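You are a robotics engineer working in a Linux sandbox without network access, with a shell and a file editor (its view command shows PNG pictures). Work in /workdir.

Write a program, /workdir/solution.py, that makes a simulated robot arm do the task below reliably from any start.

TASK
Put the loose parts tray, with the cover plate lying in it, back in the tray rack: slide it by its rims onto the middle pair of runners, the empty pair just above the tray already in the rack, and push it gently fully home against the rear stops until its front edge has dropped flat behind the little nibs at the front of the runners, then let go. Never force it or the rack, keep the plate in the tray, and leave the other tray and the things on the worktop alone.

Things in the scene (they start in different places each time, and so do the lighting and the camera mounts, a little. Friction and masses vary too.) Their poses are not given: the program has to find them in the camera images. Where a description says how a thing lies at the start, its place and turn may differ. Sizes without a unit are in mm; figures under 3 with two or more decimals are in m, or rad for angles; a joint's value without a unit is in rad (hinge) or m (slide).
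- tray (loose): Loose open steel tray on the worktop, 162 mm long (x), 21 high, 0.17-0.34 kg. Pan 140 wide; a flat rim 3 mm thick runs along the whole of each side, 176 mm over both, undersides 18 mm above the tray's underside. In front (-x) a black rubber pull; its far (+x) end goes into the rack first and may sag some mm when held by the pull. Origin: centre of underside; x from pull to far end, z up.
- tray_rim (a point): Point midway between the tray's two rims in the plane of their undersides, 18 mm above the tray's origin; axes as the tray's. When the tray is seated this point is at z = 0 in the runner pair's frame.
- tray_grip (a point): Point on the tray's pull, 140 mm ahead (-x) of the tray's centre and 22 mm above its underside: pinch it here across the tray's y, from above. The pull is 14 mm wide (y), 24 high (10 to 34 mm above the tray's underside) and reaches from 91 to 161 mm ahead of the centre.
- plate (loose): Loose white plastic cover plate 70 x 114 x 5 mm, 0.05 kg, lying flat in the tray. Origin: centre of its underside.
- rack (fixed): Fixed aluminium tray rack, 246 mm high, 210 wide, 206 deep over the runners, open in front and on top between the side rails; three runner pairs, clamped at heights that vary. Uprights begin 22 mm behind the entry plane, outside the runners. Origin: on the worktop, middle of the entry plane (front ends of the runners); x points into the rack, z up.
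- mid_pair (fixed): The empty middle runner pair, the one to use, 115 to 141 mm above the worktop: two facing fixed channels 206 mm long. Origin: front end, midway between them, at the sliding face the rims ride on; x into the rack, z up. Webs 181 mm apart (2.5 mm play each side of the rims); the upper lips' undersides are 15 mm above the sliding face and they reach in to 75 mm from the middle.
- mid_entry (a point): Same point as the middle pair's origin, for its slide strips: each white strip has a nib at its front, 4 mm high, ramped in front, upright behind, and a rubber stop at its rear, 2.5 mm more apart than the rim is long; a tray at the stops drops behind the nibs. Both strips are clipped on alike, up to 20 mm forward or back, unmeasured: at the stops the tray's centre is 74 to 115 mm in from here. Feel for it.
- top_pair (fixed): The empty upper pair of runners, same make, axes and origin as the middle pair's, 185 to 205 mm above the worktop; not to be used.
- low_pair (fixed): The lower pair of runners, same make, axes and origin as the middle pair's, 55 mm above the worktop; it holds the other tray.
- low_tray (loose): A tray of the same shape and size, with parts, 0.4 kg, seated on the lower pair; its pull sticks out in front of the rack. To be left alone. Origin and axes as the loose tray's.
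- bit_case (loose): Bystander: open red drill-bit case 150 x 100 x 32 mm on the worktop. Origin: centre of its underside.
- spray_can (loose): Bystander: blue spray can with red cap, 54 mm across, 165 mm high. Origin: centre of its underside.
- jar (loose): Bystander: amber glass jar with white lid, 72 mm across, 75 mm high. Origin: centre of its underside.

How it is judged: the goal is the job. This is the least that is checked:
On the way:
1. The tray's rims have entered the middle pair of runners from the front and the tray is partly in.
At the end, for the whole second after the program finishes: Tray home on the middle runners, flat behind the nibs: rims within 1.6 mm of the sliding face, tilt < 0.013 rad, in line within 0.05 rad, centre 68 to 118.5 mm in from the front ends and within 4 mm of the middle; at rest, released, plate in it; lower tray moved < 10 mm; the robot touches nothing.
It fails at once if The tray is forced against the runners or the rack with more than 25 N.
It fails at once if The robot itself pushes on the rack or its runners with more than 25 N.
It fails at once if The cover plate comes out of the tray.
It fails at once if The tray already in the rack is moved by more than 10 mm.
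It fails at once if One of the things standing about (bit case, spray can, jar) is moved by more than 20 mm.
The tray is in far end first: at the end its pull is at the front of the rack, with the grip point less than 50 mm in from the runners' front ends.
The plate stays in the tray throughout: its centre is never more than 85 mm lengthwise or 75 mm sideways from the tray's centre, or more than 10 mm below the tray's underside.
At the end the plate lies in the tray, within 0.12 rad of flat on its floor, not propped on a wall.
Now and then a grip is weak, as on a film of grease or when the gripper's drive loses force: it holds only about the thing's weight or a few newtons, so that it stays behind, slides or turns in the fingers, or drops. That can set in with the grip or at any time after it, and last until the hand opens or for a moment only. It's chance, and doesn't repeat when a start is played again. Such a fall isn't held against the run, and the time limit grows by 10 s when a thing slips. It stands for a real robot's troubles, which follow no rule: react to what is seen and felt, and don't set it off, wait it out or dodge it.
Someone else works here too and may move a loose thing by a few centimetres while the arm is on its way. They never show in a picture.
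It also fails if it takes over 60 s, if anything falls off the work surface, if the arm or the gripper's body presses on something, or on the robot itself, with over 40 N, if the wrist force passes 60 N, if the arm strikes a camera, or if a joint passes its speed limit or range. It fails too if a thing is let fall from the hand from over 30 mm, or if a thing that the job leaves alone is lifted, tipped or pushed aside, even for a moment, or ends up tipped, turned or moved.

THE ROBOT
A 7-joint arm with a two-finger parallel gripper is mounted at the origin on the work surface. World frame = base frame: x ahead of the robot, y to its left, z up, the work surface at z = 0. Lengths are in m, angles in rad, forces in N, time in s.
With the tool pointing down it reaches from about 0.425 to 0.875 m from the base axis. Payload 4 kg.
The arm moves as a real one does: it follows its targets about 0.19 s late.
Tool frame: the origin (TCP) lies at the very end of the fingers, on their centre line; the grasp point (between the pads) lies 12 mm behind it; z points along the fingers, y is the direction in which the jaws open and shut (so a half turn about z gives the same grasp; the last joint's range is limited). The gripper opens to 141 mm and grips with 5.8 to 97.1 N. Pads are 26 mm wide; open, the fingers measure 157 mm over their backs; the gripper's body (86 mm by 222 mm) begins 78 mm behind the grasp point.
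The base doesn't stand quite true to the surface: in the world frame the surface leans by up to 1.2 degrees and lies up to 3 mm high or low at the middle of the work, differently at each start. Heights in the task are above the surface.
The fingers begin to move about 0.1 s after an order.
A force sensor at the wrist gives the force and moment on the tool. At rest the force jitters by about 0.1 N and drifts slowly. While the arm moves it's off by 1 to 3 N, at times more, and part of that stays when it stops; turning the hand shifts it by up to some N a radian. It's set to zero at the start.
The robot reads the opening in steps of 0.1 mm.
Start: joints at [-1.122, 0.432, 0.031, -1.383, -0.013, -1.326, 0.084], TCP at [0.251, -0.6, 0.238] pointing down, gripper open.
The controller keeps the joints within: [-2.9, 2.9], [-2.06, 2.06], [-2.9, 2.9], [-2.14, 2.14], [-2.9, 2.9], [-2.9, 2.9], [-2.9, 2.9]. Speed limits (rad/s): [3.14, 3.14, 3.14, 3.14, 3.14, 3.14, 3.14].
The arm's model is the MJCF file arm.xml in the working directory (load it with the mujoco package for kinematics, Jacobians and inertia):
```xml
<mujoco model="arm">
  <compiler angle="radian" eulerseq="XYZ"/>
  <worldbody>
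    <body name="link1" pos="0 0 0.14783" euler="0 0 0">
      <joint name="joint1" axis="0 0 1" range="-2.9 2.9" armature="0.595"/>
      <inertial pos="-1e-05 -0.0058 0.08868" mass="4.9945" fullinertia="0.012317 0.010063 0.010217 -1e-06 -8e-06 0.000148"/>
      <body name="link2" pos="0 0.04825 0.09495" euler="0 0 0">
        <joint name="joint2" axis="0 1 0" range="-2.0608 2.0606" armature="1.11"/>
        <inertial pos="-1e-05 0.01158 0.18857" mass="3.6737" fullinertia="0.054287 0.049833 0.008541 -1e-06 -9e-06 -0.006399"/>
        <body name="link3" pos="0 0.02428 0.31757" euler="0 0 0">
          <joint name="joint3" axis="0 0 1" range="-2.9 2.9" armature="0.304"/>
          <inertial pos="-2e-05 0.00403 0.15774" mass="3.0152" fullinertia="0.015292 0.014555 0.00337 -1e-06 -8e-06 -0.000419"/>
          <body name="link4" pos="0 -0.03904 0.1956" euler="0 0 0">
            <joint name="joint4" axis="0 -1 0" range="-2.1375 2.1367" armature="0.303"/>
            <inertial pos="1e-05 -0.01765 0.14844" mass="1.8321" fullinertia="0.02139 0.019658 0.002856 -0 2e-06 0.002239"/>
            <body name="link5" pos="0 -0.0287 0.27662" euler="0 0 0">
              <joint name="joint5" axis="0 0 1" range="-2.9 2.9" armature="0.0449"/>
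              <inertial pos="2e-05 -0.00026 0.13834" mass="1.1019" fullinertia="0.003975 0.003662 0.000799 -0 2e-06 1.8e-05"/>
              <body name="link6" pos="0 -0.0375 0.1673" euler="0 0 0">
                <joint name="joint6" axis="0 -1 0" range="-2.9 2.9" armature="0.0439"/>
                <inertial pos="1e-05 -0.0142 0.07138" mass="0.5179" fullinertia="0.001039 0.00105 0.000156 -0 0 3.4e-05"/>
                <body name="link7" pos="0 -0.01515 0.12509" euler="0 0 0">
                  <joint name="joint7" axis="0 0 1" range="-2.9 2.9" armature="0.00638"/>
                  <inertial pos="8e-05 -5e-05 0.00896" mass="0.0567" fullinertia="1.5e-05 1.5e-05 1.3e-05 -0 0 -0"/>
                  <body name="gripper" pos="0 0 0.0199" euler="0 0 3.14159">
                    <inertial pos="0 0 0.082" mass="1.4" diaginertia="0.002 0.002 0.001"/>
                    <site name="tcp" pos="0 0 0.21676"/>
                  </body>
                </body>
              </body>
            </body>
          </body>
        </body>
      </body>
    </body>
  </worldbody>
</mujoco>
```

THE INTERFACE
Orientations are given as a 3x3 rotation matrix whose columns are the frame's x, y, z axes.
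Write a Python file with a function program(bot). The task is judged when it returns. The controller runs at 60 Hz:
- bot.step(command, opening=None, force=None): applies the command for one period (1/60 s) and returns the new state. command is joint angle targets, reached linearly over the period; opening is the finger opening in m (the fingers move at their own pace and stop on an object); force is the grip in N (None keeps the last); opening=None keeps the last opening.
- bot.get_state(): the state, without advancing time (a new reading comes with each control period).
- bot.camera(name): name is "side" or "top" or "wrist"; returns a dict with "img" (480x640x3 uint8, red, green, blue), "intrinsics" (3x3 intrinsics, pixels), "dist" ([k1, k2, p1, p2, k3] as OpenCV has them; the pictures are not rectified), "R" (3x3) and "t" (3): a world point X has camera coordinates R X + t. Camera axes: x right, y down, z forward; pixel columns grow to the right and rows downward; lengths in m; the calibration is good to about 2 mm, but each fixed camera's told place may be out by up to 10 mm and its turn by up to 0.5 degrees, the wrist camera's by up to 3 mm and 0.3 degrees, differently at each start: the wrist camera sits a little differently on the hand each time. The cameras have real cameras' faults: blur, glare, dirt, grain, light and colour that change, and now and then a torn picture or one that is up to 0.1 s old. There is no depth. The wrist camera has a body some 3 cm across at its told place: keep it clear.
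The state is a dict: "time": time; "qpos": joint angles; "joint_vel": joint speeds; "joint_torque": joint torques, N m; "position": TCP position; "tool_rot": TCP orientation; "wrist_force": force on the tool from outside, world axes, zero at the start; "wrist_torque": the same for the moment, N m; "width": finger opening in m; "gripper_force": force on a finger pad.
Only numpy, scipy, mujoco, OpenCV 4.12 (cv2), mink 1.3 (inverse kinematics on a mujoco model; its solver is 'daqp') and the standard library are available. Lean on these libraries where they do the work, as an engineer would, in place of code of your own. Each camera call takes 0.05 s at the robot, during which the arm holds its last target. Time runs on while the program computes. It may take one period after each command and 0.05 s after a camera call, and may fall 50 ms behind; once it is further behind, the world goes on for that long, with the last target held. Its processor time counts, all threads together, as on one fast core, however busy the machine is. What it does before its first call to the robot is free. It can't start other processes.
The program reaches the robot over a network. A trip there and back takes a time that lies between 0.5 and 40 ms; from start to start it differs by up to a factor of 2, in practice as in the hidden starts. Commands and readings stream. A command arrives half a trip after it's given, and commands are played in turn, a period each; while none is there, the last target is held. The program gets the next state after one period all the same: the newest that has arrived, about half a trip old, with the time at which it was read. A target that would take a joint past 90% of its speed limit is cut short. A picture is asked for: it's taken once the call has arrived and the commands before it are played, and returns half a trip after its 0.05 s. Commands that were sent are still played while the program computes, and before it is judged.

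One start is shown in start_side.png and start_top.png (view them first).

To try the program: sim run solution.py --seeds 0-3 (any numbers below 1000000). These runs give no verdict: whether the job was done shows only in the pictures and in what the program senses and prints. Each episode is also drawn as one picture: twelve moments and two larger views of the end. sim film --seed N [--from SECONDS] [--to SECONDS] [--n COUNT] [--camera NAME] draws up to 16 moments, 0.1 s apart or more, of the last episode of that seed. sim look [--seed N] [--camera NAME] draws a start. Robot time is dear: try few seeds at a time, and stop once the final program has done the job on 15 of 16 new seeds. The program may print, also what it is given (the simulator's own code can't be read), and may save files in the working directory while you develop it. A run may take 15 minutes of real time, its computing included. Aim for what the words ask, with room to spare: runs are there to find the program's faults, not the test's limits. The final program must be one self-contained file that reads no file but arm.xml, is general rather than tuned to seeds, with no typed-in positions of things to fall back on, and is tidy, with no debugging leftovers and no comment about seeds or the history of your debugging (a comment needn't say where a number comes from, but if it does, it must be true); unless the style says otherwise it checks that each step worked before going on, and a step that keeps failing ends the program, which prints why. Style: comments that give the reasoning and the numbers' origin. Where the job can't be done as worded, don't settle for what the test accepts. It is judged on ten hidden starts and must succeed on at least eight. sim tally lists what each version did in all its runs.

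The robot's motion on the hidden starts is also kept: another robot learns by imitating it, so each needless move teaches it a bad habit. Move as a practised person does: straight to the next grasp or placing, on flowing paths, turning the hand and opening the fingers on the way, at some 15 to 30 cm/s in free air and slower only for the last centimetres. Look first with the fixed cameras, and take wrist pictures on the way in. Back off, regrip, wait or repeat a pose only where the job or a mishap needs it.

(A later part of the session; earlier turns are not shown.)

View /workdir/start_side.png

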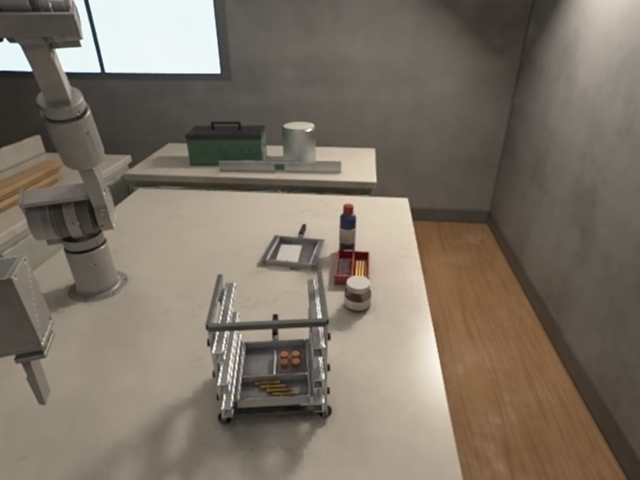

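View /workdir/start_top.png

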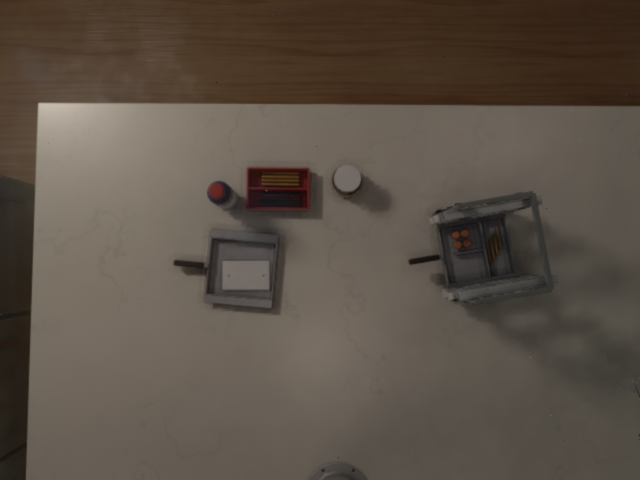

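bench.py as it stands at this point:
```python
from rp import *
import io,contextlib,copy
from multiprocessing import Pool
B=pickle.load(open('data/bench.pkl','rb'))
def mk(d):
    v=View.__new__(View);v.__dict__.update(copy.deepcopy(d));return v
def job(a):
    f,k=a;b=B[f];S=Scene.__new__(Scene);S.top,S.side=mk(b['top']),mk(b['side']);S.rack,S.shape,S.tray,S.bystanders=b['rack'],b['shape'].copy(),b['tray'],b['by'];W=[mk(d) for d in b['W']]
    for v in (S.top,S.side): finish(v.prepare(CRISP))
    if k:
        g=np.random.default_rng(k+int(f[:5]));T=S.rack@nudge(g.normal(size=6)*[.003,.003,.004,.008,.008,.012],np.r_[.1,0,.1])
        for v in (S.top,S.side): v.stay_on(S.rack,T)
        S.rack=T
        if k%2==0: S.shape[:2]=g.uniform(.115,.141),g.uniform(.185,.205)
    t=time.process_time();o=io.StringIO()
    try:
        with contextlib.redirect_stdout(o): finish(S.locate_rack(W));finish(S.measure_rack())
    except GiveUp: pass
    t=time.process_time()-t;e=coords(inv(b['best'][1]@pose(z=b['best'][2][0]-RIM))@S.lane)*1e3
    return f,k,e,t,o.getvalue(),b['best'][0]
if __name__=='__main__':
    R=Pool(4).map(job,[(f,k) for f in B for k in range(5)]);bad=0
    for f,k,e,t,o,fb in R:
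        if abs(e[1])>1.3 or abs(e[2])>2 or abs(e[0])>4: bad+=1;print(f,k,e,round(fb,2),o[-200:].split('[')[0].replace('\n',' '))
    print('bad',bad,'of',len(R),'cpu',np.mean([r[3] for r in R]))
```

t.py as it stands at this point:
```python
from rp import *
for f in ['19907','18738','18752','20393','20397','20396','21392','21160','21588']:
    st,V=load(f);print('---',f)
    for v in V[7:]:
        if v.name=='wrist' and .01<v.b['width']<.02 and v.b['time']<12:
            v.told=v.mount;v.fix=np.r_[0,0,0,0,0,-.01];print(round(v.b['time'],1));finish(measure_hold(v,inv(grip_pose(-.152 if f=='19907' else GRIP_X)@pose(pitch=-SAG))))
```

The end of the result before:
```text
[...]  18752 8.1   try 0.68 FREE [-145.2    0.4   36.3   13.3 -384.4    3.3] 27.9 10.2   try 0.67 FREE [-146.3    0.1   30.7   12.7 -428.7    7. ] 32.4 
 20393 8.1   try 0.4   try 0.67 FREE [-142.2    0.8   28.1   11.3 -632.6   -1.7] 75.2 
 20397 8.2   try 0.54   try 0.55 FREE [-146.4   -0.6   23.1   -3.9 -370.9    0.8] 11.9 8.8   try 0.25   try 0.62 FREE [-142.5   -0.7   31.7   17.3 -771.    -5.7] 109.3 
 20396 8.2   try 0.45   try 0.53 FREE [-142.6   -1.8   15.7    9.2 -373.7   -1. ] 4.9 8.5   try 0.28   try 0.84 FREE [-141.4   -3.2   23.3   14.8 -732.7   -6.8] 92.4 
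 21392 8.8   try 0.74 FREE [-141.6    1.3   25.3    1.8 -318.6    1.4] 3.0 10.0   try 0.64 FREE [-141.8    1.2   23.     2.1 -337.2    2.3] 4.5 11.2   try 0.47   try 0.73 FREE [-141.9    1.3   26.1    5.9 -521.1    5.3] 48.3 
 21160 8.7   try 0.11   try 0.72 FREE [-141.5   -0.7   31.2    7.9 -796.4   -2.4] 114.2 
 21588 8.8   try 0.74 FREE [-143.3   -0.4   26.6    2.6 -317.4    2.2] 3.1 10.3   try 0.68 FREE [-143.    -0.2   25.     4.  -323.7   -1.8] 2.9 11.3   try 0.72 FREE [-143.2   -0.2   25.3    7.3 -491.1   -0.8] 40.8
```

```bash
cd /workdir && cat > t.py <<'EOF'
from bench import *
for k in (0,1,2):
  R=[job((f,k)) for f in B];print([(r[4].split('\n')[0][6:],round(r[3],1)) for r in R])
EOF
OPENBLAS_NUM_THREADS=1 python t.py; uptime
```

```text
[('0.58 False', 1.6), ('0.62 False', 1.8), ('0.57 False', 1.6), ('0.61 False', 1.4), ('0.56 False', 1.6), ('0.62 False', 2.0), ('0.57 False', 2.0), ('0.59 False', 1.7), ('0.6 False', 1.6), ('0.59 False', 1.6), ('0.61 False', 1.9), ('0.58 False', 1.7), ('0.64 False', 1.8), ('0.6 False', 1.5), ('0.58 False', 1.6), ('0.59 False', 1.6), ('0.56 False', 1.6)]
[('0.58 False', 1.6), ('0.62 False', 1.6), ('0.57 False', 1.7), ('0.61 False', 1.6), ('0.56 False', 1.8), ('0.62 False', 1.6), ('0.57 False', 1.6), ('0.59 False', 1.7), ('0.6 False', 1.7), ('0.6 False', 1.8), ('0.61 False', 1.8), ('0.58 False', 1.6), ('0.63 False', 1.7), ('0.6 False', 1.6), ('0.58 False', 1.6), ('0.59 False', 1.7), ('0.56 False', 1.8)]
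[('0.59 False', 1.7), ('0.62 False', 1.8), ('0.57 False', 1.6), ('0.61 False', 1.6), ('0.57 False', 1.7), ('0.62 False', 1.6), ('0.56 False', 1.6), ('0.59 False', 2.0), ('0.6 False', 2.0), ('0.6 False', 1.6), ('0.61 False', 1.4), ('0.58 False', 1.3), ('0.63 False', 1.5), ('0.61 False', 1.7), ('0.58 False', 1.6), ('0.59 False', 1.8), ('0.57 False', 1.9)]
 07:50:37 up  1:18,  0 users,  load average: 1.15, 1.87, 1.92
```

```bash
cd /workdir && cat > t.py <<'EOF'
from bench import *
import cProfile,pstats
job(('20616',0))
p=cProfile.Profile();p.enable();job(('20616',0));p.disable();pstats.Stats(p).sort_stats('cumtime').print_stats(20)
EOF
OPENBLAS_NUM_THREADS=1 python t.py | head -32; ps aux --sort=-%cpu | head -4
```

```text
         64189 function calls (64092 primitive calls) in 2.118 seconds

   Ordered by: cumulative time
   List reduced from 243 to 20 due to restriction <20>

   ncalls  tottime  percall  cumtime  percall filename:lineno(function)
        1    0.000    0.000    2.118    2.118 /workdir/bench.py:7(job)
        4    0.001    0.000    2.097    0.524 <string>:190(finish)
      223    0.001    0.000    2.097    0.009 {built-in method builtins.next}
      120    0.001    0.000    1.077    0.009 <string>:639(measure_rack)
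       97    0.001    0.000    0.951    0.010 <string>:614(locate_rack)
       77    0.001    0.000    0.720    0.009 <string>:587(fit_frame)
       90    0.105    0.001    0.680    0.008 <string>:352(fit)
       73    0.056    0.001    0.649    0.009 <string>:317(search)
      129    0.004    0.000    0.628    0.005 <string>:281(unhidden)
      129    0.492    0.004    0.578    0.004 <string>:161(unhidden)
       67    0.018    0.000    0.572    0.009 <string>:400(scan_heights)
       56    0.000    0.000    0.497    0.009 <string>:573(fit_rack)
      183    0.090    0.000    0.398    0.002 <string>:284(edges)
      121    0.110    0.001    0.286    0.002 <string>:295(agreement)
      319    0.011    0.000    0.221    0.001 <string>:199(lookup)
      319    0.210    0.001    0.210    0.001 {remap}
      673    0.131    0.000    0.205    0.000 <string>:259(pixels)
       66    0.133    0.002    0.203    0.003 <string>:302(edge_offsets)
       18    0.048    0.003    0.175    0.010 <string>:247(prepare)
       16    0.000    0.000    0.115    0.007 <string>:608(displaced)


USER       PID %CPU %MEM    VSZ   RSS TTY      STAT START   TIME COMMAND
agent    29022 50.0  0.0   7112  4216 ?        R    07:50   0:00 ps aux --sort=-%cpu
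root     12410  0.6  0.0      0     0 ?        I    07:17   0:12 [kdamond.0]
```

```bash
cd /workdir && cp solution.py s_debug.py && python - <<'EOF'
import re
s=open('solution.py').read()
s=re.sub(r"^ *(if T is not None: )?print\('.*\n","",s,flags=re.M)
open('solution.py','w').write(s)
EOF
grep -n "print(" solution.py; awk 'length>120{print FILENAME": "FNR": "length}' solution.py; python -m pyflakes solution.py 2>&1 | head; sed -n '510,800p' solution.py
```

```bash
cd /workdir && sed -n '975,$p' solution.py
```

```text
1228:            print("The tray turned in the fingers; levelling it.")
1264:        print("The grip has failed; gripping the tray afresh.")
1359:                print("A rim met the runner's mouth; shifting a little.")
1435:                print(f"The tray met the stops {stop / MM:.0f} mm in and went down {drop / MM:.1f} mm behind the nibs.")
1474:        print("Gripping the tray afresh in the rack.")
1493:        print("The tray is home.")
1495:        print(f"Giving up: {why}.")
solution.py: 581: 121
solution.py: 600: 130
solution.py: 1225: 122
solution.py: 1275: 122
solution.py: 1426: 127
solution.py: 1483: 125
solution.py:1412:9: local variable 'arm' is assigned to but never used
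    case = cv2.boxPoints(cv2.minAreaRect(max(patches, key=cv2.contourArea)))
    cv2.fillConvexPoly(vacant, np.int32(case), 0)
    # The can's cap is a disc much redder than the blue shoulder around it.
    warmth = 2 * red - green - blue
    can = cv2.minMaxLoc(vacant * (ring_mean(warmth, .165, 0, .015) - ring_mean(warmth, .165, .019, .027)))[3]
    cv2.circle(vacant, can, 20, 0, -1)
    # The jar's lid is a disc whose edge faces its centre all round.
    gx, gy = cv2.split(top.soft[v0:v1, u0:u1])
    angle = 2 * np.arctan2(v, u)
    lid = (ring_mean(gx * gx - gy * gy, .075, .030, .041, np.cos(angle))
           + ring_mean(2 * gx * gy, .075, .030, .041, np.sin(angle)))
    jar = cv2.minMaxLoc(vacant * lid)[3]
    return np.add(can, (u0, v0)), np.add(jar, (u0, v0)), case + (u0, v0)


class Scene:
    """What is known of the rack, the loose tray and the things standing about."""

    def __init__(self, top, side):
        self.top, self.side, self.wrist_fix, self.shape = top, side, np.zeros(6), RACK.shape
        finish(top.prepare(CRISP))
        outlines = find_tray_outlines(top)
        racked = [T @ pose(-RACK.shape[2]) for T in outlines if holds_parts(top, T)]
        self.rack = best_of(top, RACK, racked, 'the rack')
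        self.find_tray(top, outlines)
        self.rack_views, self.tray_views = [], []
        self.bystanders = find_bystanders(top, [(RACK, self.rack), (TRAY, self.tray)])
        self.place_obstacles()

    @property
    def lane(self):
        return self.rack @ pose(z=self.shape[0] - RIM)

    def find_tray(self, top, outlines):
        loose = [T for T in outlines if norm((inv(self.rack) @ T)[:2, 3] - RACK.shape[2:]) > .15]
        self.tray = best_of(top, TRAY, loose, 'the tray')

    def lying(self, T):
        """The pose flat on the worktop below T. The rack shows how the worktop leans."""
        x, y, _, yaw = coords(inv(self.rack) @ T)[:4]
        return self.rack @ pose(x, y, 0, yaw)

    def is_propped(self, T):
        return coords(inv(self.rack) @ T)[4] < -.06

    def place_obstacles(self):
        """Fill the bystanders with spheres (x, y, z, radius), and add the rack's front and top."""
        can, jar, case = self.bystanders
        can, jar = self.top.on_level(can, .165, self.rack)[:2], self.top.on_level(jar, .075, self.rack)[:2]
        a, b, _, d = [self.top.on_level(corner, .032, self.rack)[:2] for corner in case]
        things = [[*can, z, .027] for z in np.linspace(.027, .112, 10)]
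        things += [[*can, z, .018] for z in np.linspace(.13, .152, 4)]  # the cap is narrower
        things += [[*jar, .039, .036]]
        things += [[*jar + .028 * np.array([np.cos(t), np.sin(t)]), .067, .009] for t in np.arange(16) * np.pi / 8]
        things += [[*a + s * (b - a) + t * (d - a), .016, .017]
                   for s, t in itertools.product(np.linspace(.1, .9, 6), repeat=2)]
        X = RACK.points(self.shape)
        X = X[(X[:, 0] < .025) | (X[:, 2] > .24)][::3]
        strips = [[-.02, y, self.shape[0]] for y in (-.09, -.075, .075, .09)]  # as far out as they may be
        spheres = np.vstack([things, np.c_[np.vstack([X, strips]), np.full(len(X) + 4, MM)]])
        self.obstacles = np.c_[moved(self.rack, spheres[:, :3]), spheres[:, 3]]
        self.things = self.obstacles[:len(things)]

    def fit_rack(self, views, reaches):
        self.rack, self.shape, found = yield from fit(
            views, RACK, self.rack, self.shape, [.01, .01, .005, .012, .012, .03], reaches, np.r_[.1, 0, 0], True)
        return found

    def measure_heights(self):
        """From above, a runner's upper and lower lips look alike; the side camera tells them apart."""
        yield from self.side.prepare(CRISP)
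        _, seen = yield from search([self.side], RACK, self.rack, self.shape, [span(.04, .002)] * 2, span(.015, .015), 0)
        self.side.stay_on(seen, self.rack)
        for reaches in ((3, 3, 2), (2, 2, 2)):
            self.shape = yield from scan_heights([self.side], self.rack, self.shape)
            yield from self.fit_rack([self.top, self.side], reaches)

    def fit_frame(self, views):
        """The rack's pose from the wrist views, and the share of its frame's edges that was found.

        The rails' apparent size gives their height; the lower tray below them gives the lean.
        """
        T = self.rack @ pose(z=-self.rack[2, 3])
        for view in views:
            view.fix = np.zeros(6)
        _, T = yield from search(views, FRAME, T, self.shape, [span(.027, .003)] * 2, span(.015, .015))
        tried = []
        for z in span(.009, .003):
            tried.append((yield from search(views, FRAME_TOP, T @ pose(z=z), self.shape, [span(.012, .002)] * 2)))
        _, T = max(tried, key=lambda t: t[0])
        T, _, _ = yield from fit(views, FRAME_TOP, T, self.shape, [.003, .003, .003, .005, .005, .015], (6, 4), np.r_[.1, 0, .24])
        _, foot = yield from search(views, FRAME_FOOT, T, self.shape, [span(.009, .001)] * 2)
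        x, y, _ = (inv(T) @ foot)[:3, 3] / .19
        T = T @ nudge([0, 0, 0, y, -x, 0], np.r_[.1, 0, .24])
        T, _, found = yield from fit(views, FRAME, T, self.shape, [.01, .01, .005, .005, .005, .015],
                                     (6, 5, 4, 3), np.r_[.1, 0, .15], True)
        return T, found

    def displaced(self, view, T):
        """Whether the picture shows the rack elsewhere than at T, as one older than its pose does."""
        near, _ = yield from search([view], FRAME, T, self.shape, [span(.002, .001)] * 2)
        far, _ = yield from search([view], FRAME, T, self.shape, [span(.03, .0015), span(.012, .0015)])
        return far > near + .05

    def locate_rack(self, views):
        """Place the rack by the wrist views, and with it all that the top camera has seen."""
        tray_in_top = self.top.told @ self.tray
        for view in views:
            yield from view.prepare()
        T, found = yield from self.fit_frame(views)
        doubt = found < .5  # four good pictures give about 0.6
        for view in views:
            doubt |= yield from self.displaced(view, T)
        fix = views[0].fix
        if doubt:  # one old picture spoils the fit to the others too, so each is left out in turn
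            tried = []
            for rest in itertools.combinations(views, len(views) - 1):
                T, found = yield from self.fit_frame(rest)
                tried.append((found, T, list(rest), rest[0].fix))
            _, T, views, fix = max(tried, key=lambda t: t[0])
        for view in views:
            view.fix = fix
        for view in self.top, self.side:
            view.stay_on(self.rack, T)
        self.rack, self.rack_views, self.wrist_fix = T, views, fix
        self.tray = self.lying(inv(self.top.extrinsic) @ tray_in_top)
        self.place_obstacles()

    def measure_rack(self):
        """Fit the whole rack, and the cameras' errors, to the wrist views and the fixed ones together."""
        views = self.rack_views + [self.side]
        for reaches in ((4, 3, 3), (3, 2.5, 2, 2)):
            self.shape = yield from scan_heights(views, self.rack, self.shape)
            found = yield from self.fit_rack(views + [self.top], reaches)
        if found < .35:  # good fits give about 0.5
            raise GiveUp("can't measure the rack in the wrist pictures")
        self.wrist_fix = views[0].fix
        self.place_obstacles()

    def measure_tray(self, view, pitches=(0,)):
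        """Find the tray on the worktop, some centimetres from where it was; True if it is there.

        pitches are the slopes to try for a tray whose far end may be propped on something.
        """
        yield from view.prepare(1.2, .03)
        tried = []
        for pitch in pitches:
            T = self.lying(self.tray) @ nudge([0, 0, -.01 * (pitch < 0), 0, pitch, 0], TRAY_BOXES[0, 0] * [1, 0, 1])
            for turn in (.06, .3):  # a tray that hasn't been turned is found sooner
                score, seen = yield from search([view], TRAY, T, TRAY.shape, [span(.06, .003)] * 2, span(turn, .06))
                if score > 2 * SEEN:
                    break
            tried.append((score - .06 * (pitch < 0), seen))  # a slope is hard to see, so it has to show clearly
        score, T = max(tried, key=lambda t: t[0])
        if score < SEEN:
            return False
        z_sigma, pitch_sigma = (.002, .04) if self.is_propped(T) else (.0005, .002)
        # If it hasn't moved, the earlier picture, which shows the whole tray, is used as well.
        views = [view] + [v for v in self.tray_views if norm((T - self.tray)[:2, 3]) < .014]
        _, T = yield from search(views, TRAY, T, TRAY.shape, [span(.012, .001), span(.005, .001)], span(.04, .02))
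        T, _, found = yield from fit(views, TRAY, T, TRAY.shape,
                                     [.003, .003, z_sigma, .002, pitch_sigma, .02], (4, 4, 3, 3, 2.5))
        self.tray, self.tray_views = T, views
        return True


SEEN = .18  # the least score that counts as the tray; a clear view gives 0.3 to 0.6
FOUND = .45  # the least share of its edges that a held tray must show; 0.55 to 0.75 is usual
UNMOVED = 11 * MM  # the error with which one picture may place the held tray's far end
IN_VIEW = np.r_[-.04, 0, RIM]  # the middle of the part of the held tray that the camera sees
HOLD_REACHES = 6, 5, 4, 3, 3, 3
SOFT = 1.6, .015  # the held tray is out of focus, and may hardly stand out from its shadow


def far_end_shift(a, b):
    return norm(moved(a, [HALF, 0, 0]) - moved(b, [HALF, 0, 0]))


def fit_hold(view, guess, grasp):
    """The share of its edges that the held tray shows near a guess, and its pose there."""
    shifts = [span(.006, .001), span(.009, .001)]
    _, T = yield from search([view], TRAY, guess, TRAY.shape, shifts, span(.045, .015), 1, grasp)
    # The pads keep the tray square to the jaws, so only its pitch is really free.
    T, _, found = yield from fit([view], OUTLINE, T, OUTLINE.shape, [.003, .002, .005, .003, .1, .008],
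                                 HOLD_REACHES, IN_VIEW)
    return found, T


def measure_hold(view, hold):
    """The tray's pose in the hand frame, or None; it may have turned and slid in the fingers."""
    yield from view.prepare(*SOFT)
    grasp = inv(hold)[:3, 3]
    found, T = yield from fit_hold(view, hold, grasp)
    if found < FOUND + .1:
        turns = np.arange(-.2, 1.1, .035) + TILT - coords(hold)[4]
        shifts = [np.arange(-.042, .022, .003), span(.018, .003)]
        _, elsewhere = yield from search([view], TRAY, hold, TRAY.shape, shifts, turns, 1, grasp)
        rival, elsewhere = yield from fit_hold(view, elsewhere, grasp)
        # This wide search can be taken in by shadows, so it has to beat the expected pose clearly.
        if rival > found + .08:
            found, T = rival, elsewhere
    if found < FOUND:
        return None
    if far_end_shift(T, hold) > UNMOVED:
        return T
    return (yield from refine_hold([view], T, hold))


def refine_hold(views, seen, expected):
    """The camera is a poor judge of height and slope, so an unmoved tray's are mostly as expected."""
    start = np.where([1, 1, 0, 1, 0, 0], coords(inv(seen)), coords(inv(expected)))
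    hold, _, found = yield from fit(views, OUTLINE, inv(pose(*start)), OUTLINE.shape,
                                    [.003, .002, .0002, .001, .001, .008], HOLD_REACHES, IN_VIEW)
    return hold


def measure_slide(view, hold):
    """How far ahead of the pose hold a tray that is in the runners really is; or None."""
    yield from view.prepare(*SOFT)
    heights = span(.006, .0015)
    near, T = yield from search([view], TRAY, hold, TRAY.shape, [span(.005, .001), heights], axis=1)
    far, slid = yield from search([view], TRAY, hold, TRAY.shape, [np.arange(-.046, .03, .001), heights], axis=1)
    if far < .6 * SEEN:  # less is asked, since the runners hide most of the rims
        return None
    # The lower tray's front wall can match nearly as well, so a slide has to show clearly.
    return (inv(hold) @ (slid if far > near + .06 else T))[0, 3]


# ------------------------------------------------------------------------------------ planning

OPEN = 46 * MM  # 16 mm to spare on each side of the pull
# The gripper's body, the fingers at that opening, and the wrist camera, in the hand frame.
HAND_BOXES = MM * np.array([[[-43, -111, 78], [43, 111, 200]], [[-13, -32, -12], [13, 32, 78]],
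                            [[55, 3, 170], [85, 33, 200]]])
# With an upright hand the gripper's body would meet the top runners before the tray is home
# (it reaches 43 mm ahead of a grasp point that ends as little as 25 mm before them). Leaning
# back by 18 degrees leaves 11 mm there, and the body still clears the 75 mm jar when picking.
GRIP_X, GRIP_Z, TILT = -143 * MM, 23 * MM, np.radians(18)


def grip_pose(x=GRIP_X, tilt=TILT, z=GRIP_Z):
    """The hand in the tray's frame."""
    return pose(x, 0, z, pitch=-tilt)


def gaps(poses, boxes, spheres):
    """For each of the poses, the least distance from the boxes to the spheres."""
    poses = np.float32(poses)
    X = (np.float32(spheres[:, :3]) - poses[:, None, :3, 3]) @ poses[:, :3, :3]
    least = np.inf
    for low, high in np.float32(boxes):
        outside = np.maximum(np.maximum(low - X, X - high), 0)
        least = np.minimum(least, (np.sqrt(np.einsum('ijk,ijk->ij', outside, outside)) - spheres[:, 3]).min(1))
    return least


def loaded_gaps(hands, hold, spheres):
    return np.minimum(gaps(hands, HAND_BOXES, spheres), gaps(hands @ hold, TRAY_BOXES, spheres))


def column(T):
    """A pose and the way straight up from it."""
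    return np.array([pose(z=z) @ T for z in (0, .03, .06, .09)])


def choose_grip(tray, spheres):
    """The usual grip or, where something stands in the hand's way, the most like it that fits."""
    options = [(GRIP_X, TILT), (-.146, np.radians(13))]  # both let the hand push the tray right home
    options += sorted(itertools.product((GRIP_X, -.125, -.108), np.radians([18, 12, 6, 0, 26, 34, 42])),
                      key=lambda o: 4 * abs(o[0] - GRIP_X) + abs(o[1] - TILT))
    best = -np.inf, None
    for x, tilt in options:
        grip = grip_pose(x, tilt + coords(tray)[4] * (coords(tray)[4] < -.06))
        room = gaps(column(tray @ grip), HAND_BOXES, spheres).min()
        if room > 7 * MM:
            return grip
        best = max(best, (room, grip), key=lambda b: b[0])
        yield
    if best[0] < 2 * MM:
        raise GiveUp("there is no room for the hand at the tray's pull")
    return best[1]


def curve(controls, count):
    """Points on the clamped B-spline of control coords: smooth, and never overshooting them."""
    degree = min(3, len(controls) - 1)
    knots = np.r_[[0] * degree, np.linspace(0, 1, len(controls) - degree + 1), [1] * degree]
    return BSpline(knots, np.array(controls), degree)(np.linspace(0, 1, count))


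def poses_along(path):
```

```text
class Glide:
    """Six numbers that glide to each new wanted value (critically damped, in about 0.5 s)."""

    def __init__(self, value=np.zeros(6)):
        self.value, self.wanted, self.rate = np.array(value), np.array(value), np.zeros(6)

    def advance(self):
        self.rate = self.rate + DT * (100 * (self.wanted - self.value) - 20 * self.rate)
        self.value = self.value + DT * self.rate
        return self.value

    @property
    def left(self):
        return stride([self.wanted, self.value])[0]


# ----------------------------------------------------------------------------------------- job

CRUISE = .28
GRIP_FORCE = 90.  # the pads hold the tray's whole moment, up to 0.55 N m, by friction alone
SAG = .006  # usual turn of the tray in the pads under its own weight, as measured
SLIPPED = 18 * MM  # a shift of the far end that sag and measuring error don't account for
PULL_WIDTH = 14 * MM
# The rims' undersides may be 0 to 12 mm above the sliding face, and the nibs take up 4 mm.
FLOAT = 7 * MM
LOWEST = -9 * MM  # runners that aren't felt by this height aren't there
LINE_UP = np.r_[-HALF - .042, 0, FLOAT, 0, 0, 0]  # the carry ends with the far end 42 mm before the rack
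GATE = -HALF - .024      # the tray's centre when its far end is just short of strips that stick out
INSIDE = -HALF + .028    # ... when it is on the strips, even ones that are set back
RESTS = .055             # ... when it lies safely on the runners without the hand
FEEL_FROM, FEEL_TO = .068, .120  # the stops are met at 74 to 115 mm
SENSOR = np.r_[0, 0, .2]  # about where the wrist's moments are taken, in the hand frame
HAND_LEVER = .082        # from there down to the gripper's centre of mass, as in arm.xml
HAND_MOMENT = 1.39       # the empty hand's measured moment per sine of its tilt, N m


def dead_band(value, width):
    return value - np.clip(value, -width, width)


class Job:

    def __init__(self, bot):
        self.arm = arm = Arm(bot)
        # The hand is still at rest, so this picture gives the camera's told place on it.
        self.mount = arm.look('wrist').told @ arm.hand
        self.scene = Scene(arm.steady_look('top'), arm.steady_look('side'))
        self.grip = grip_pose()

    def run(self):
        at_pull = self.approach()
        self.check_lane()
        for _ in range(4):
            if at_pull and self.pick() and self.bring_in():
                self.seat()
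                return
            dropped = at_pull and not self.has_pull()
            self.put_down()
            at_pull = self.approach_again(dropped)
        raise GiveUp("the tray keeps slipping, or can't be gripped")

    def check_lane(self):
        """The tray can only go in straight, so nothing may stand in its last length of travel."""
        trays = [self.scene.lane @ pose(x, 0, FLOAT) for x in np.linspace(-HALF, HALF, 5)]
        room = gaps(trays, TRAY_BOXES, self.scene.things).min()
        if room < -5 * MM:  # more than the error in the can's place
            raise GiveUp("the spray can stands in the tray's only way into the rack, and must be left alone")

    # ---- pictures

    def wrist_view(self):
        """A wrist picture, taken again if it is torn, with the fingers left out."""
        view = self.arm.look('wrist')
        if view.is_torn():
            view = self.arm.look('wrist')
        half = self.arm.state['width'] / 2
        view.hide(self.mount, mirrored(-.015, .015, half - .002, half + .012, -.016, .08))
        view.fix = self.scene.wrist_fix
        return view

    def hand_view(self):
        """A wrist picture in the hand's frame: there the held tray is still, so its age is no matter."""
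        scene = self.scene
        view = self.wrist_view()
        if (inv(scene.lane) @ self.arm.hand)[0, 3] > -.2:  # the upper runners cover part of the tray
            boxes = rack_boxes(scene.shape)
            view.hide(view.extrinsic @ scene.rack, boxes[boxes[:, 0, 2] > scene.shape[0]] + [[-2 * MM], [2 * MM]])
        view.told = self.mount
        return view

    def see_tray(self, view, pitches=(0,)):
        """Find the tray and choose a grip. Returns how far off it was; None if it isn't seen."""
        scene = self.scene
        view.fix, before = scene.wrist_fix, scene.tray  # the rack's fit may have changed these by now
        seen = yield from scene.measure_tray(view, pitches)
        self.grip = yield from choose_grip(scene.tray, scene.things)
        return stride([coords(before), coords(scene.tray)])[0] if seen else None

    # ---- going to the pull

    def approach(self):
        """One sweep from the start over the rack, looking at it, and down to the pull."""
        arm, rack = self.arm, self.scene.rack
        arm.start(self.scene.measure_heights())
        self.grip = finish(choose_grip(self.scene.tray, self.scene.things))
        goal = coords(self.scene.tray @ self.grip)
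        side = np.clip((inv(rack) @ arm.hand)[1, 3], -.12, .12)
        look = np.radians(28)  # leaning back this far, the camera sees the runners' whole length
        over = [coords(rack @ pose(x, y, z, pitch=-tilt)) for x, y, z, tilt in
                ((.2, side, .35, look / 2), (.03, side / 3, .325, look), (-.17, 0, .27, look))]
        rise = raised(arm.target, .05) + .1 * (over[0] - arm.target)
        route = self.route_to(goal, rise, *over, raised(goal, .21), raised(goal, .09))
        # Pictures at four places along the rack's axis; the arm gets there 0.19 s after the route.
        along = moved(inv(rack), route[:, :3])[:, 0]
        marks = {np.argmax(along < max(x, along[-1] + .02)) + 11 + i for i, x in enumerate((.025, -.035, -.095, -.15))}
        arm.opening, arm.force = OPEN, GRIP_FORCE
        views = []
        for i in range(max(marks) + 1):
            arm.step(route[i])
            if i in marks:
                views.append(self.wrist_view())
        arm.start(self.scene.locate_rack(views))
        measuring = arm.start(self.scene.measure_rack(), can_wait=True)
        at_pull = self.descend(route[max(marks) + 1:], [.17, .09])
        arm.result(measuring)
        return at_pull

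    def route_to(self, goal, *via):
        """A route that slows down over its last centimetres."""
        return timed([self.arm.target, *via, goal],
                     lambda path: np.minimum(CRUISE, .05 + 1.4 * norm(path[:, :3] - goal[:3], axis=1)))

    def descend(self, route, heights):
        """Follow a route to the pull, correcting it from pictures taken at these heights above it."""
        arm, goal, shift = self.arm, route[-1], Glide()
        heights, chore, looks = deque(heights), None, 0
        progress, pace, unloaded = 0., 1., arm.wrench(10)[2]
        while progress < len(route) - 1 or shift.left > .5 * MM or not arm.arrived():
            at = route[int(progress)] + progress % 1 * (route[int(np.ceil(progress))] - route[int(progress)])
            above, busy = at[2] - goal[2], chore and not chore.done
            shift.wanted = coords(self.scene.tray @ self.grip) - goal
            # A tray that wasn't seen, or wasn't where it had just been, is looked at once more.
            unsure = chore and chore.done and (chore.result is None or chore.result > .02)
            due = heights and arm.hand[2, 3] - goal[2] < heights[0]
            if due or (unsure and not heights and shift.left < 5 * MM):
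                looks += 1
                if looks > 5:
                    return False
                if due:
                    heights.popleft()
                chore = arm.start(self.see_tray(self.wrist_view()))
            # The fingers stay above the pull until the last correction is made.
            stay = above < .045 and (busy or unsure or shift.left > 4 * MM)
            pace += np.clip((not stay) - pace, -.12, .08)
            progress = min(progress + pace, len(route) - 1)
            arm.step(at + shift.advance())
            if above > .03:
                unloaded = arm.wrench(10)[2]
            elif arm.wrench()[2] - unloaded > 8:
                arm.step(raised(coords(arm.hand), 2 * MM))
                return above < 6 * MM  # on the worktop, which will do; or on the tray, which won't
        return True

    def approach_again(self, dropped):
        """Find the tray after it was put down or lost, and go to its pull."""
        arm, scene = self.arm, self.scene
        scene.tray_views = []
        # A dropped tray may have its far end on the case, the jar or the lower tray's pull.
        over_something = gaps(column(scene.lying(scene.tray)), TRAY_BOXES, scene.obstacles).min() < 0
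        slopes = (0, -.12, -.24, -.36) if dropped and over_something else (0,)
        if arm.work_out(self.see_tray(self.wrist_view(), slopes)) is None:
            # Draw back and up, out of the top camera's way, and search the whole worktop.
            clear = coords(scene.lying(arm.hand) @ pose(-.06, 0, .26, pitch=-TILT))
            arm.move(np.r_[arm.target[:2], clear[2:]], clear, speed=CRUISE)
            if arm.work_out(self.see_tray(self.wrist_view(), slopes)) is None:
                top = arm.steady_look('top')
                top.fix = scene.top.fix
                finish(top.prepare(CRISP))
                scene.find_tray(top, find_tray_outlines(top))
                self.grip = finish(choose_grip(scene.tray, scene.things))
        goal = coords(scene.tray @ self.grip)
        off = coords(inv(pose(*goal)) @ arm.hand)
        if abs(off[1]) < .011 and abs(off[3]) < .15 and norm(off[:3]) < .05:
            return arm.move(goal, speed=.08, most_force=8)  # the fingers are still astride the pull
        height = max(arm.target[2] - goal[2], .07)
        up = np.r_[arm.target[:2], goal[2] + height, arm.target[3:]]
        route = self.route_to(goal, up, raised(goal, height), raised(goal, .05))
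        return self.descend(route, [] if scene.is_propped(scene.tray) else [.08])

    # ---- carrying

    def close(self):
        """Shut the fingers; True if the pull is between them."""
        arm = self.arm
        arm.opening, arm.force = 0., GRIP_FORCE
        arm.wait(.8, lambda: arm.state['gripper_force'] > .7 * GRIP_FORCE)
        return self.has_pull()

    def open(self):
        arm = self.arm
        arm.opening = OPEN
        arm.wait(.8, lambda: arm.state['width'] > .7 * OPEN)

    def has_pull(self):
        return abs(self.arm.state['width'] - PULL_WIDTH) < 4 * MM

    def pitch_moment(self, count):
        """The moment that tips the hand forward, less what its own weight and its jolts give."""
        hand, (force, moment) = self.arm.hand, np.split(self.arm.wrench(count), 2)
        return (moment + np.cross([0, 0, HAND_LEVER], force)) @ hand[:3, 1] - HAND_MOMENT * hand[2, 0]

    def grip_failing(self, airborne=True):
        """Whether the drive has lost its force, the pull is gone, or the tray's moment has.

        The moment goes when the tray turns in the fingers or rests its far end. The lightest
        tray weighs 2.2 N with its plate; under 0.9 N at its centre counts as gone.
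        """
        if self.arm.state['gripper_force'] < .6 * GRIP_FORCE or not self.has_pull():
            return True
        return airborne and self.pitch_moment(5) - self.empty_moment < -.9 * moved(inv(self.hold), SENSOR)[0]

    def pick(self):
        arm = self.arm
        self.empty_moment, self.picked_at = self.pitch_moment(6), self.scene.tray
        # The worktop gives the tray's height and slope. Sideways it will square itself to the real
        # jaws, and those are square to the camera.
        lying = self.scene.tray if self.scene.is_propped(self.scene.tray) else self.scene.lying(self.scene.tray)
        jaws = self.grip @ inv(self.mount) @ nudge(self.scene.wrist_fix) @ self.mount
        grip = np.where([1, 1, 0, 1, 0, 0], coords(jaws), coords(inv(lying) @ pose(*arm.target)))
        self.hold = self.expected = inv(pose(*grip) @ pose(pitch=-SAG))
        self.route = arm.start(plan_carry(self.scene, arm.target, self.hold, LINE_UP))
        return self.close() and not self.grip_failing(airborne=False)

    def bring_in(self):
        """Carry the tray to the rack and get its rims onto the strips; False if it needs a new grip."""
        arm = self.arm
        for _ in range(3):
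            if self.carry(arm.result(self.route)) and self.enter():
                return True
            # After a slip: if the grip has come back and the tray has only turned a little in the
            # fingers, leaning the hand further back levels it again.
            self.scene.tray = arm.hand @ self.hold
            arm.wait(.15)
            firm = arm.wait(.4, lambda: not self.grip_failing())
            hold = arm.work_out(measure_hold(self.hand_view(), self.hold)) if self.has_pull() else None
            if hold is None:
                return False
            self.hold = self.expected = hold
            x, _, z, _, pitch, _ = coords(inv(hold))
            lane = np.array([self.scene.lane @ pose(s) @ inv(hold) for s in np.linspace(LINE_UP[0], FEEL_TO, 12)])
            if not (firm and not self.grip_failing() and -.153 < x < -.104 and .012 < z < .034 and -pitch < np.radians(40)
                    and gaps(lane, HAND_BOXES, self.scene.things).min() > 8 * MM):
                return False
            print("The tray turned in the fingers; levelling it.")
            self.route = arm.start(plan_carry(self.scene, arm.target, hold, LINE_UP))
        return False

    def carry(self, controls):
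        """Fly to the line-up, measuring how the tray hangs; False as soon as it slips."""
        arm, lane = self.arm, self.scene.lane
        route = timed(controls, .25, accel=.55, end_speed=.04)  # gently enough for the plate to stay put
        shift, chore, self.hold_views = Glide(), None, []
        for i, at in enumerate(route):
            arm.step(at + shift.advance())
            height = (inv(self.scene.rack) @ arm.hand)[2, 3]
            if self.grip_failing(airborne=height > .045 and i > 20):
                return False
            if chore is None and height > .11:  # high enough to stand out from its own shadow
                view = self.hand_view()
                chore = arm.start(measure_hold(view, self.expected))
            if chore and chore.result is not None and not self.hold_views:
                if far_end_shift(chore.result, self.hold) > SLIPPED:
                    return False
                self.hold, self.hold_views = chore.result, [view]
                shift.wanted = coords(lane @ pose(*LINE_UP) @ inv(self.hold)) - route[-1]
        return True

    def confirm_hold(self, view):
        """The hold from a last picture before the rack, pooled with the earlier one if they agree."""
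        hold = yield from measure_hold(view, self.expected)
        if hold is None:
            return self.hold  # no slip has been felt, and the way in is felt for as well
        if self.hold_views and max(far_end_shift(h, self.expected) for h in (hold, self.hold)) < UNMOVED:
            hold = yield from refine_hold(self.hold_views + [view], hold, self.expected)
        return hold

    def put_down(self):
        """Lay a tray that hangs in the fingers on the nearest clear bit of worktop, and let go."""
        arm, scene = self.arm, self.scene
        print("The grip has failed; gripping the tray afresh.")
        if self.has_pull():
            x, _, z = inv(self.hold)[:3, 3]
            grip = grip_pose(x, min(TILT, -coords(self.grip)[4]), np.clip(z, .02, .036))
            here = scene.lying(arm.hand) @ pose(-x)
            spots = [scene.lying(self.picked_at)] + [
                pose(*scene.rack[:3, :2] @ step) @ here
                for step in itertools.product(np.arange(0, -.16, -.025), span(.09, .03))]
            spots.sort(key=lambda T: norm((T - here)[:2, 3]))
            home = scene.lying(self.picked_at)
            scene.tray = next(T for T in spots if np.allclose(T, home) or (
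                norm((T @ grip)[:2, 3]) > .42 and loaded_gaps(column(T @ grip), inv(grip), scene.obstacles).min() > .015))
            goal = coords(scene.tray @ grip)
            # Turning the tray back in a firm grip takes some newtons at its far end.
            arm.move(np.r_[goal[:2], max(arm.target[2], goal[2]), goal[3:]], goal, most_force=18,
                     speed=lambda path: np.minimum(.16, .04 + 1.4 * norm(path[:, :3] - goal[:3], axis=1)))
        self.open()

    # ---- in the rack. Here the arm is steered by the tray's coords in the lane.

    def take_lane(self, aim):
        """Go on from the present target, and glide from there to the coords aim (all but x)."""
        self.steer = Glide(coords(inv(self.scene.lane) @ pose(*self.arm.target) @ self.hold))
        self.depth = self.steer.value[0]
        self.steer.wanted[1:] = aim[1:]

    def where(self):
        return coords(inv(self.scene.lane) @ self.arm.hand @ self.hold)

    def load(self):
        """What the rack does to the tray: force in lane axes, and the moment that yaws its centre."""
        hand, axes = self.arm.hand, self.scene.lane[:3, :3]
        force, moment = np.split(self.arm.wrench() - self.tare, 2)
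        lever = moved(hand, SENSOR) - (hand @ self.hold)[:3, 3]
        return force @ axes, (moment + np.cross(lever, force)) @ axes[:, 2]

    def slide(self, speed, press=None, comply=True):
        """One period along the lane, giving way to what the rims touch. Returns the push against it.

        With press, the tray is let down until the runners bear that many newtons. The gains keep
        the loop stable with contacts of some 5 N/mm and the arm's lag of 0.19 s.
        """
        force, moment = self.load()
        if comply:
            give = np.zeros(6)
            give[1] = np.clip(1.0 * MM * dead_band(force[1], 1.2), -6 * MM, 6 * MM)
            give[3] = np.clip(.03 * dead_band(moment, .12), -.02, .02) * (self.depth > 0 and force[2] < 3)
            if press is None:
                give[2] = np.clip(1.0 * MM * dead_band(force[2], 1.5), -6 * MM, 6 * MM)
            elif force[2] > press or self.steer.value[2] > LOWEST:
                give[2] = np.clip(2.2 * MM * (force[2] - press), -7 * MM, 7 * MM)
            self.steer.value, self.steer.wanted = self.steer.value + DT * give, self.steer.wanted + DT * give
        self.depth += speed * DT
        self.arm.step(coords(self.scene.lane @ pose(self.depth, *self.steer.advance()[1:]) @ inv(self.hold)))
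        return -force[0]

    def back_off(self, distance, speed=.05):
        """Take the target back from where the tray really is, which ends a push at once."""
        end = self.where()[0] - distance
        self.depth = min(self.depth, self.where()[0] - min(distance, MM))
        while self.depth > end:
            self.slide(-speed, comply=False)

    def enter(self):
        """Feed the far end into the channels; False if the tray slips before it is on the strips."""
        arm = self.arm
        self.tare = arm.wrench(10)
        self.take_lane(LINE_UP)
        chore, confirmed = arm.start(self.confirm_hold(self.hand_view())), False
        # If a rim meets the mouth: these shifts (away from the side that touched, up) are tried.
        shifts = deque(MM * np.array([(2.5, 0), (1, 4), (1, -4), (5, 0), (3, 4), (3, -4), (0, 8), (0, -7), (-2.5, 0)]))
        away, speed, lined_up = 0, .04, False
        while self.where()[0] < INSIDE:
            if chore.done and not confirmed:
                if far_end_shift(chore.result, self.hold) > SLIPPED:
                    return False
                self.hold, confirmed = chore.result, True
                self.take_lane(LINE_UP)
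            if not lined_up:
                off = self.where() - self.steer.wanted
                lined_up = confirmed and stride([np.zeros(6), np.r_[0, off[1:]]])[0] < 1.5 * MM
            if self.where()[0] < GATE:
                self.tare = arm.wrench(12)
            wanted = .025 if lined_up else np.clip(4 * (GATE - self.depth), 0, .04)
            speed += np.clip(wanted - speed, -.004, .004)
            push = self.slide(speed, comply=self.where()[0] > GATE)
            if self.grip_failing(airborne=self.where()[0] < GATE + .002):
                self.back_off(max(0, self.where()[0] - GATE) + .005)
                return False
            if push > 3.5:
                moment = self.load()[1]
                self.back_off(5 * MM)
                if not shifts:
                    self.back_off(.03)
                    raise GiveUp("the rims won't go into the middle runners")
                print("A rim met the runner's mouth; shifting a little.")
                away = away or -np.sign(moment)
                self.steer.wanted[1:3] = LINE_UP[1:3] + shifts.popleft() * [away, 1]
                for _ in range(25):
                    self.slide(0, comply=False)
                speed = 0
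        return True

    def seat(self):
        self.slide_in()
        for _ in range(4):
            if self.push_home():
                home = self.where()[0]
                self.open()
                if self.withdraw(home):
                    return
            self.regrip()
        raise GiveUp("the tray won't seat behind the nibs")

    def slide_in(self):
        """Push the tray in to where it would lie by itself, and grip it afresh there if need be."""
        arm, speed, chore, looked, slid, jams = self.arm, .025, None, -np.inf, False, 0
        while self.depth < RESTS or (chore and not chore.done):
            # A weak grip may slide along the pull unfelt, so one picture checks on it in good time.
            weak = self.grip_failing(airborne=False)
            if chore is None and self.depth > looked + .025 and (weak or slid or self.depth > .025):
                looked, chore = self.depth, arm.start(measure_slide(self.hand_view(), self.hold))
            if chore and chore.done:
                slip, chore = chore.result or 0, None
                if abs(slip) > 6 * MM:
                    self.hold, self.depth, looked, slid = self.hold @ pose(slip), self.depth + slip, looked + slip, True
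                elif not (weak or slid) and looked > .025:
                    looked = np.inf
            if not self.has_pull():
                self.regrip()
                continue
            wanted = .03 if weak or slid else np.clip(2 * (FEEL_FROM - self.depth), .015, .08)
            speed += np.clip(wanted * (self.depth < RESTS + .005) - speed, -.005, .003)
            if self.slide(speed, press=2. if self.depth > .02 else None) > 7:
                jams, speed = jams + 1, 0
                self.back_off(4 * MM)
                if jams > 4:
                    raise GiveUp("the tray jams in the runners")
        if self.steer.value[2] < LOWEST + MM and not self.grip_failing():
            self.steer.wanted[2] = FLOAT
            self.back_off(self.depth - LINE_UP[0])
            raise GiveUp("the rims have missed the runners, for nothing bears the tray")
        body_front = moved(inv(self.hold), HAND_BOXES[0, 0] * [-1, 0, 1])[0]
        if slid or self.grip_failing(airborne=False) or FEEL_TO + body_front > 0:
            self.regrip()

    def push_home(self):
        """Ride the nibs to the stops and let the front edge down; True if it is behind the nibs."""
        arm, heights, speed = self.arm, deque(maxlen=60), 0.02
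        for firmness in (4., 7.):
            while self.slide(speed, press=2.) < firmness:
                speed = np.clip(2 * (FEEL_FROM - self.depth), .015, .03)
                if self.load()[0][2] > 0:  # riding on the nibs, and not still on the way down to them
                    heights.append(self.where()[2])
                if self.depth > FEEL_TO + 3 * MM or self.grip_failing(airborne=False):
                    return False
            stop = self.where()[0]
            # The rubber stops would hold the tray up by friction: keep only a touch on them.
            self.back_off(.5 * MM)
            borne = 0
            for _ in range(150):
                push = self.load()[0][0] * -1
                self.slide(np.clip(.8 * MM * (1.5 - push), -3 * MM, 2 * MM) * (self.depth < stop + MM or push > 1.5), press=5.)
                borne = borne + 1 if self.load()[0][2] > 4 else 0
                if borne > 8 or self.where()[2] < LOWEST + MM:
                    break
            height = self.where()[2]
            drop = np.median(heights or [height]) - height
            if self.grip_failing(airborne=False):
                return False
            if stop > FEEL_FROM and ((drop > 3 * MM and height < 4 * MM) or self.caught()):
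                print(f"The tray met the stops {stop / MM:.0f} mm in and went down {drop / MM:.1f} mm behind the nibs.")
                return True
        return False

    def caught(self):
        """When the drop leaves doubt: behind the nibs the tray can't come back more than 2.5 mm."""
        stop, caught = self.where()[0], False
        while self.where()[0] > stop - 5 * MM and not caught:
            caught = self.slide(-.008, press=3.) < -4.5
        self.depth = self.where()[0]
        while caught and self.depth < stop - .3 * MM:
            self.slide(.008, press=3.)
        self.arm.wait(.2)
        return caught

    def withdraw(self, home):
        """Take the hand away along its fingers; True if the tray is seen to have stayed home."""
        arm = self.arm
        chore = arm.start(measure_slide(self.hand_view(), inv(arm.hand) @ self.scene.lane @ pose(home)))
        arm.move(coords(pose(*arm.target) @ pose(z=.07)), speed=.18)
        self.depth = home + (arm.result(chore) or 0)
        return self.depth > home - 9 * MM

    def find_in_lane(self):
        """The pose of the tray, left to itself in the runners."""
        arm, view = self.arm, self.hand_view()
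        # Past its balance point it lies on the nibs and its far end; short of it, it hangs wedged.
        lying = self.scene.lane @ pose(self.depth, 0, 2 * MM, pitch=.02)
        if self.depth > RESTS - .015:
            slip = arm.work_out(measure_slide(view, inv(arm.hand) @ lying))
            return lying @ pose(slip or 0)
        hold = arm.work_out(measure_hold(view, inv(arm.hand) @ lying))
        if hold is None:
            raise GiveUp("lost sight of the tray in the rack")
        return arm.hand @ hold

    def regrip(self):
        """Open the hand, which ends a weak grip, and take the usual grip on the tray in the runners."""
        arm, lane = self.arm, self.scene.lane
        print("Gripping the tray afresh in the rack.")
        for _ in range(3):
            self.depth = self.where()[0] if arm.opening == 0 else self.depth
            self.open()
            arm.wait(.15)
            before = arm.wrench(6)
            tray = self.find_in_lane()
            arm.move(coords(tray @ grip_pose()), speed=.08, most_force=8)
            arm.wait(.1)
            self.tare, self.hold, self.depth = self.tare + arm.wrench(6) - before, inv(grip_pose()), (inv(lane) @ tray)[0, 3]
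            if self.close() and not self.grip_failing(airborne=False):
                self.take_lane(np.r_[0, 0, 4 * MM, 0, 0, 0])
                return
        raise GiveUp("can't grip the tray in the rack")


def program(bot):
    try:
        Job(bot).run()
        print("The tray is home.")
    except GiveUp as why:
        print(f"Giving up: {why}.")
```

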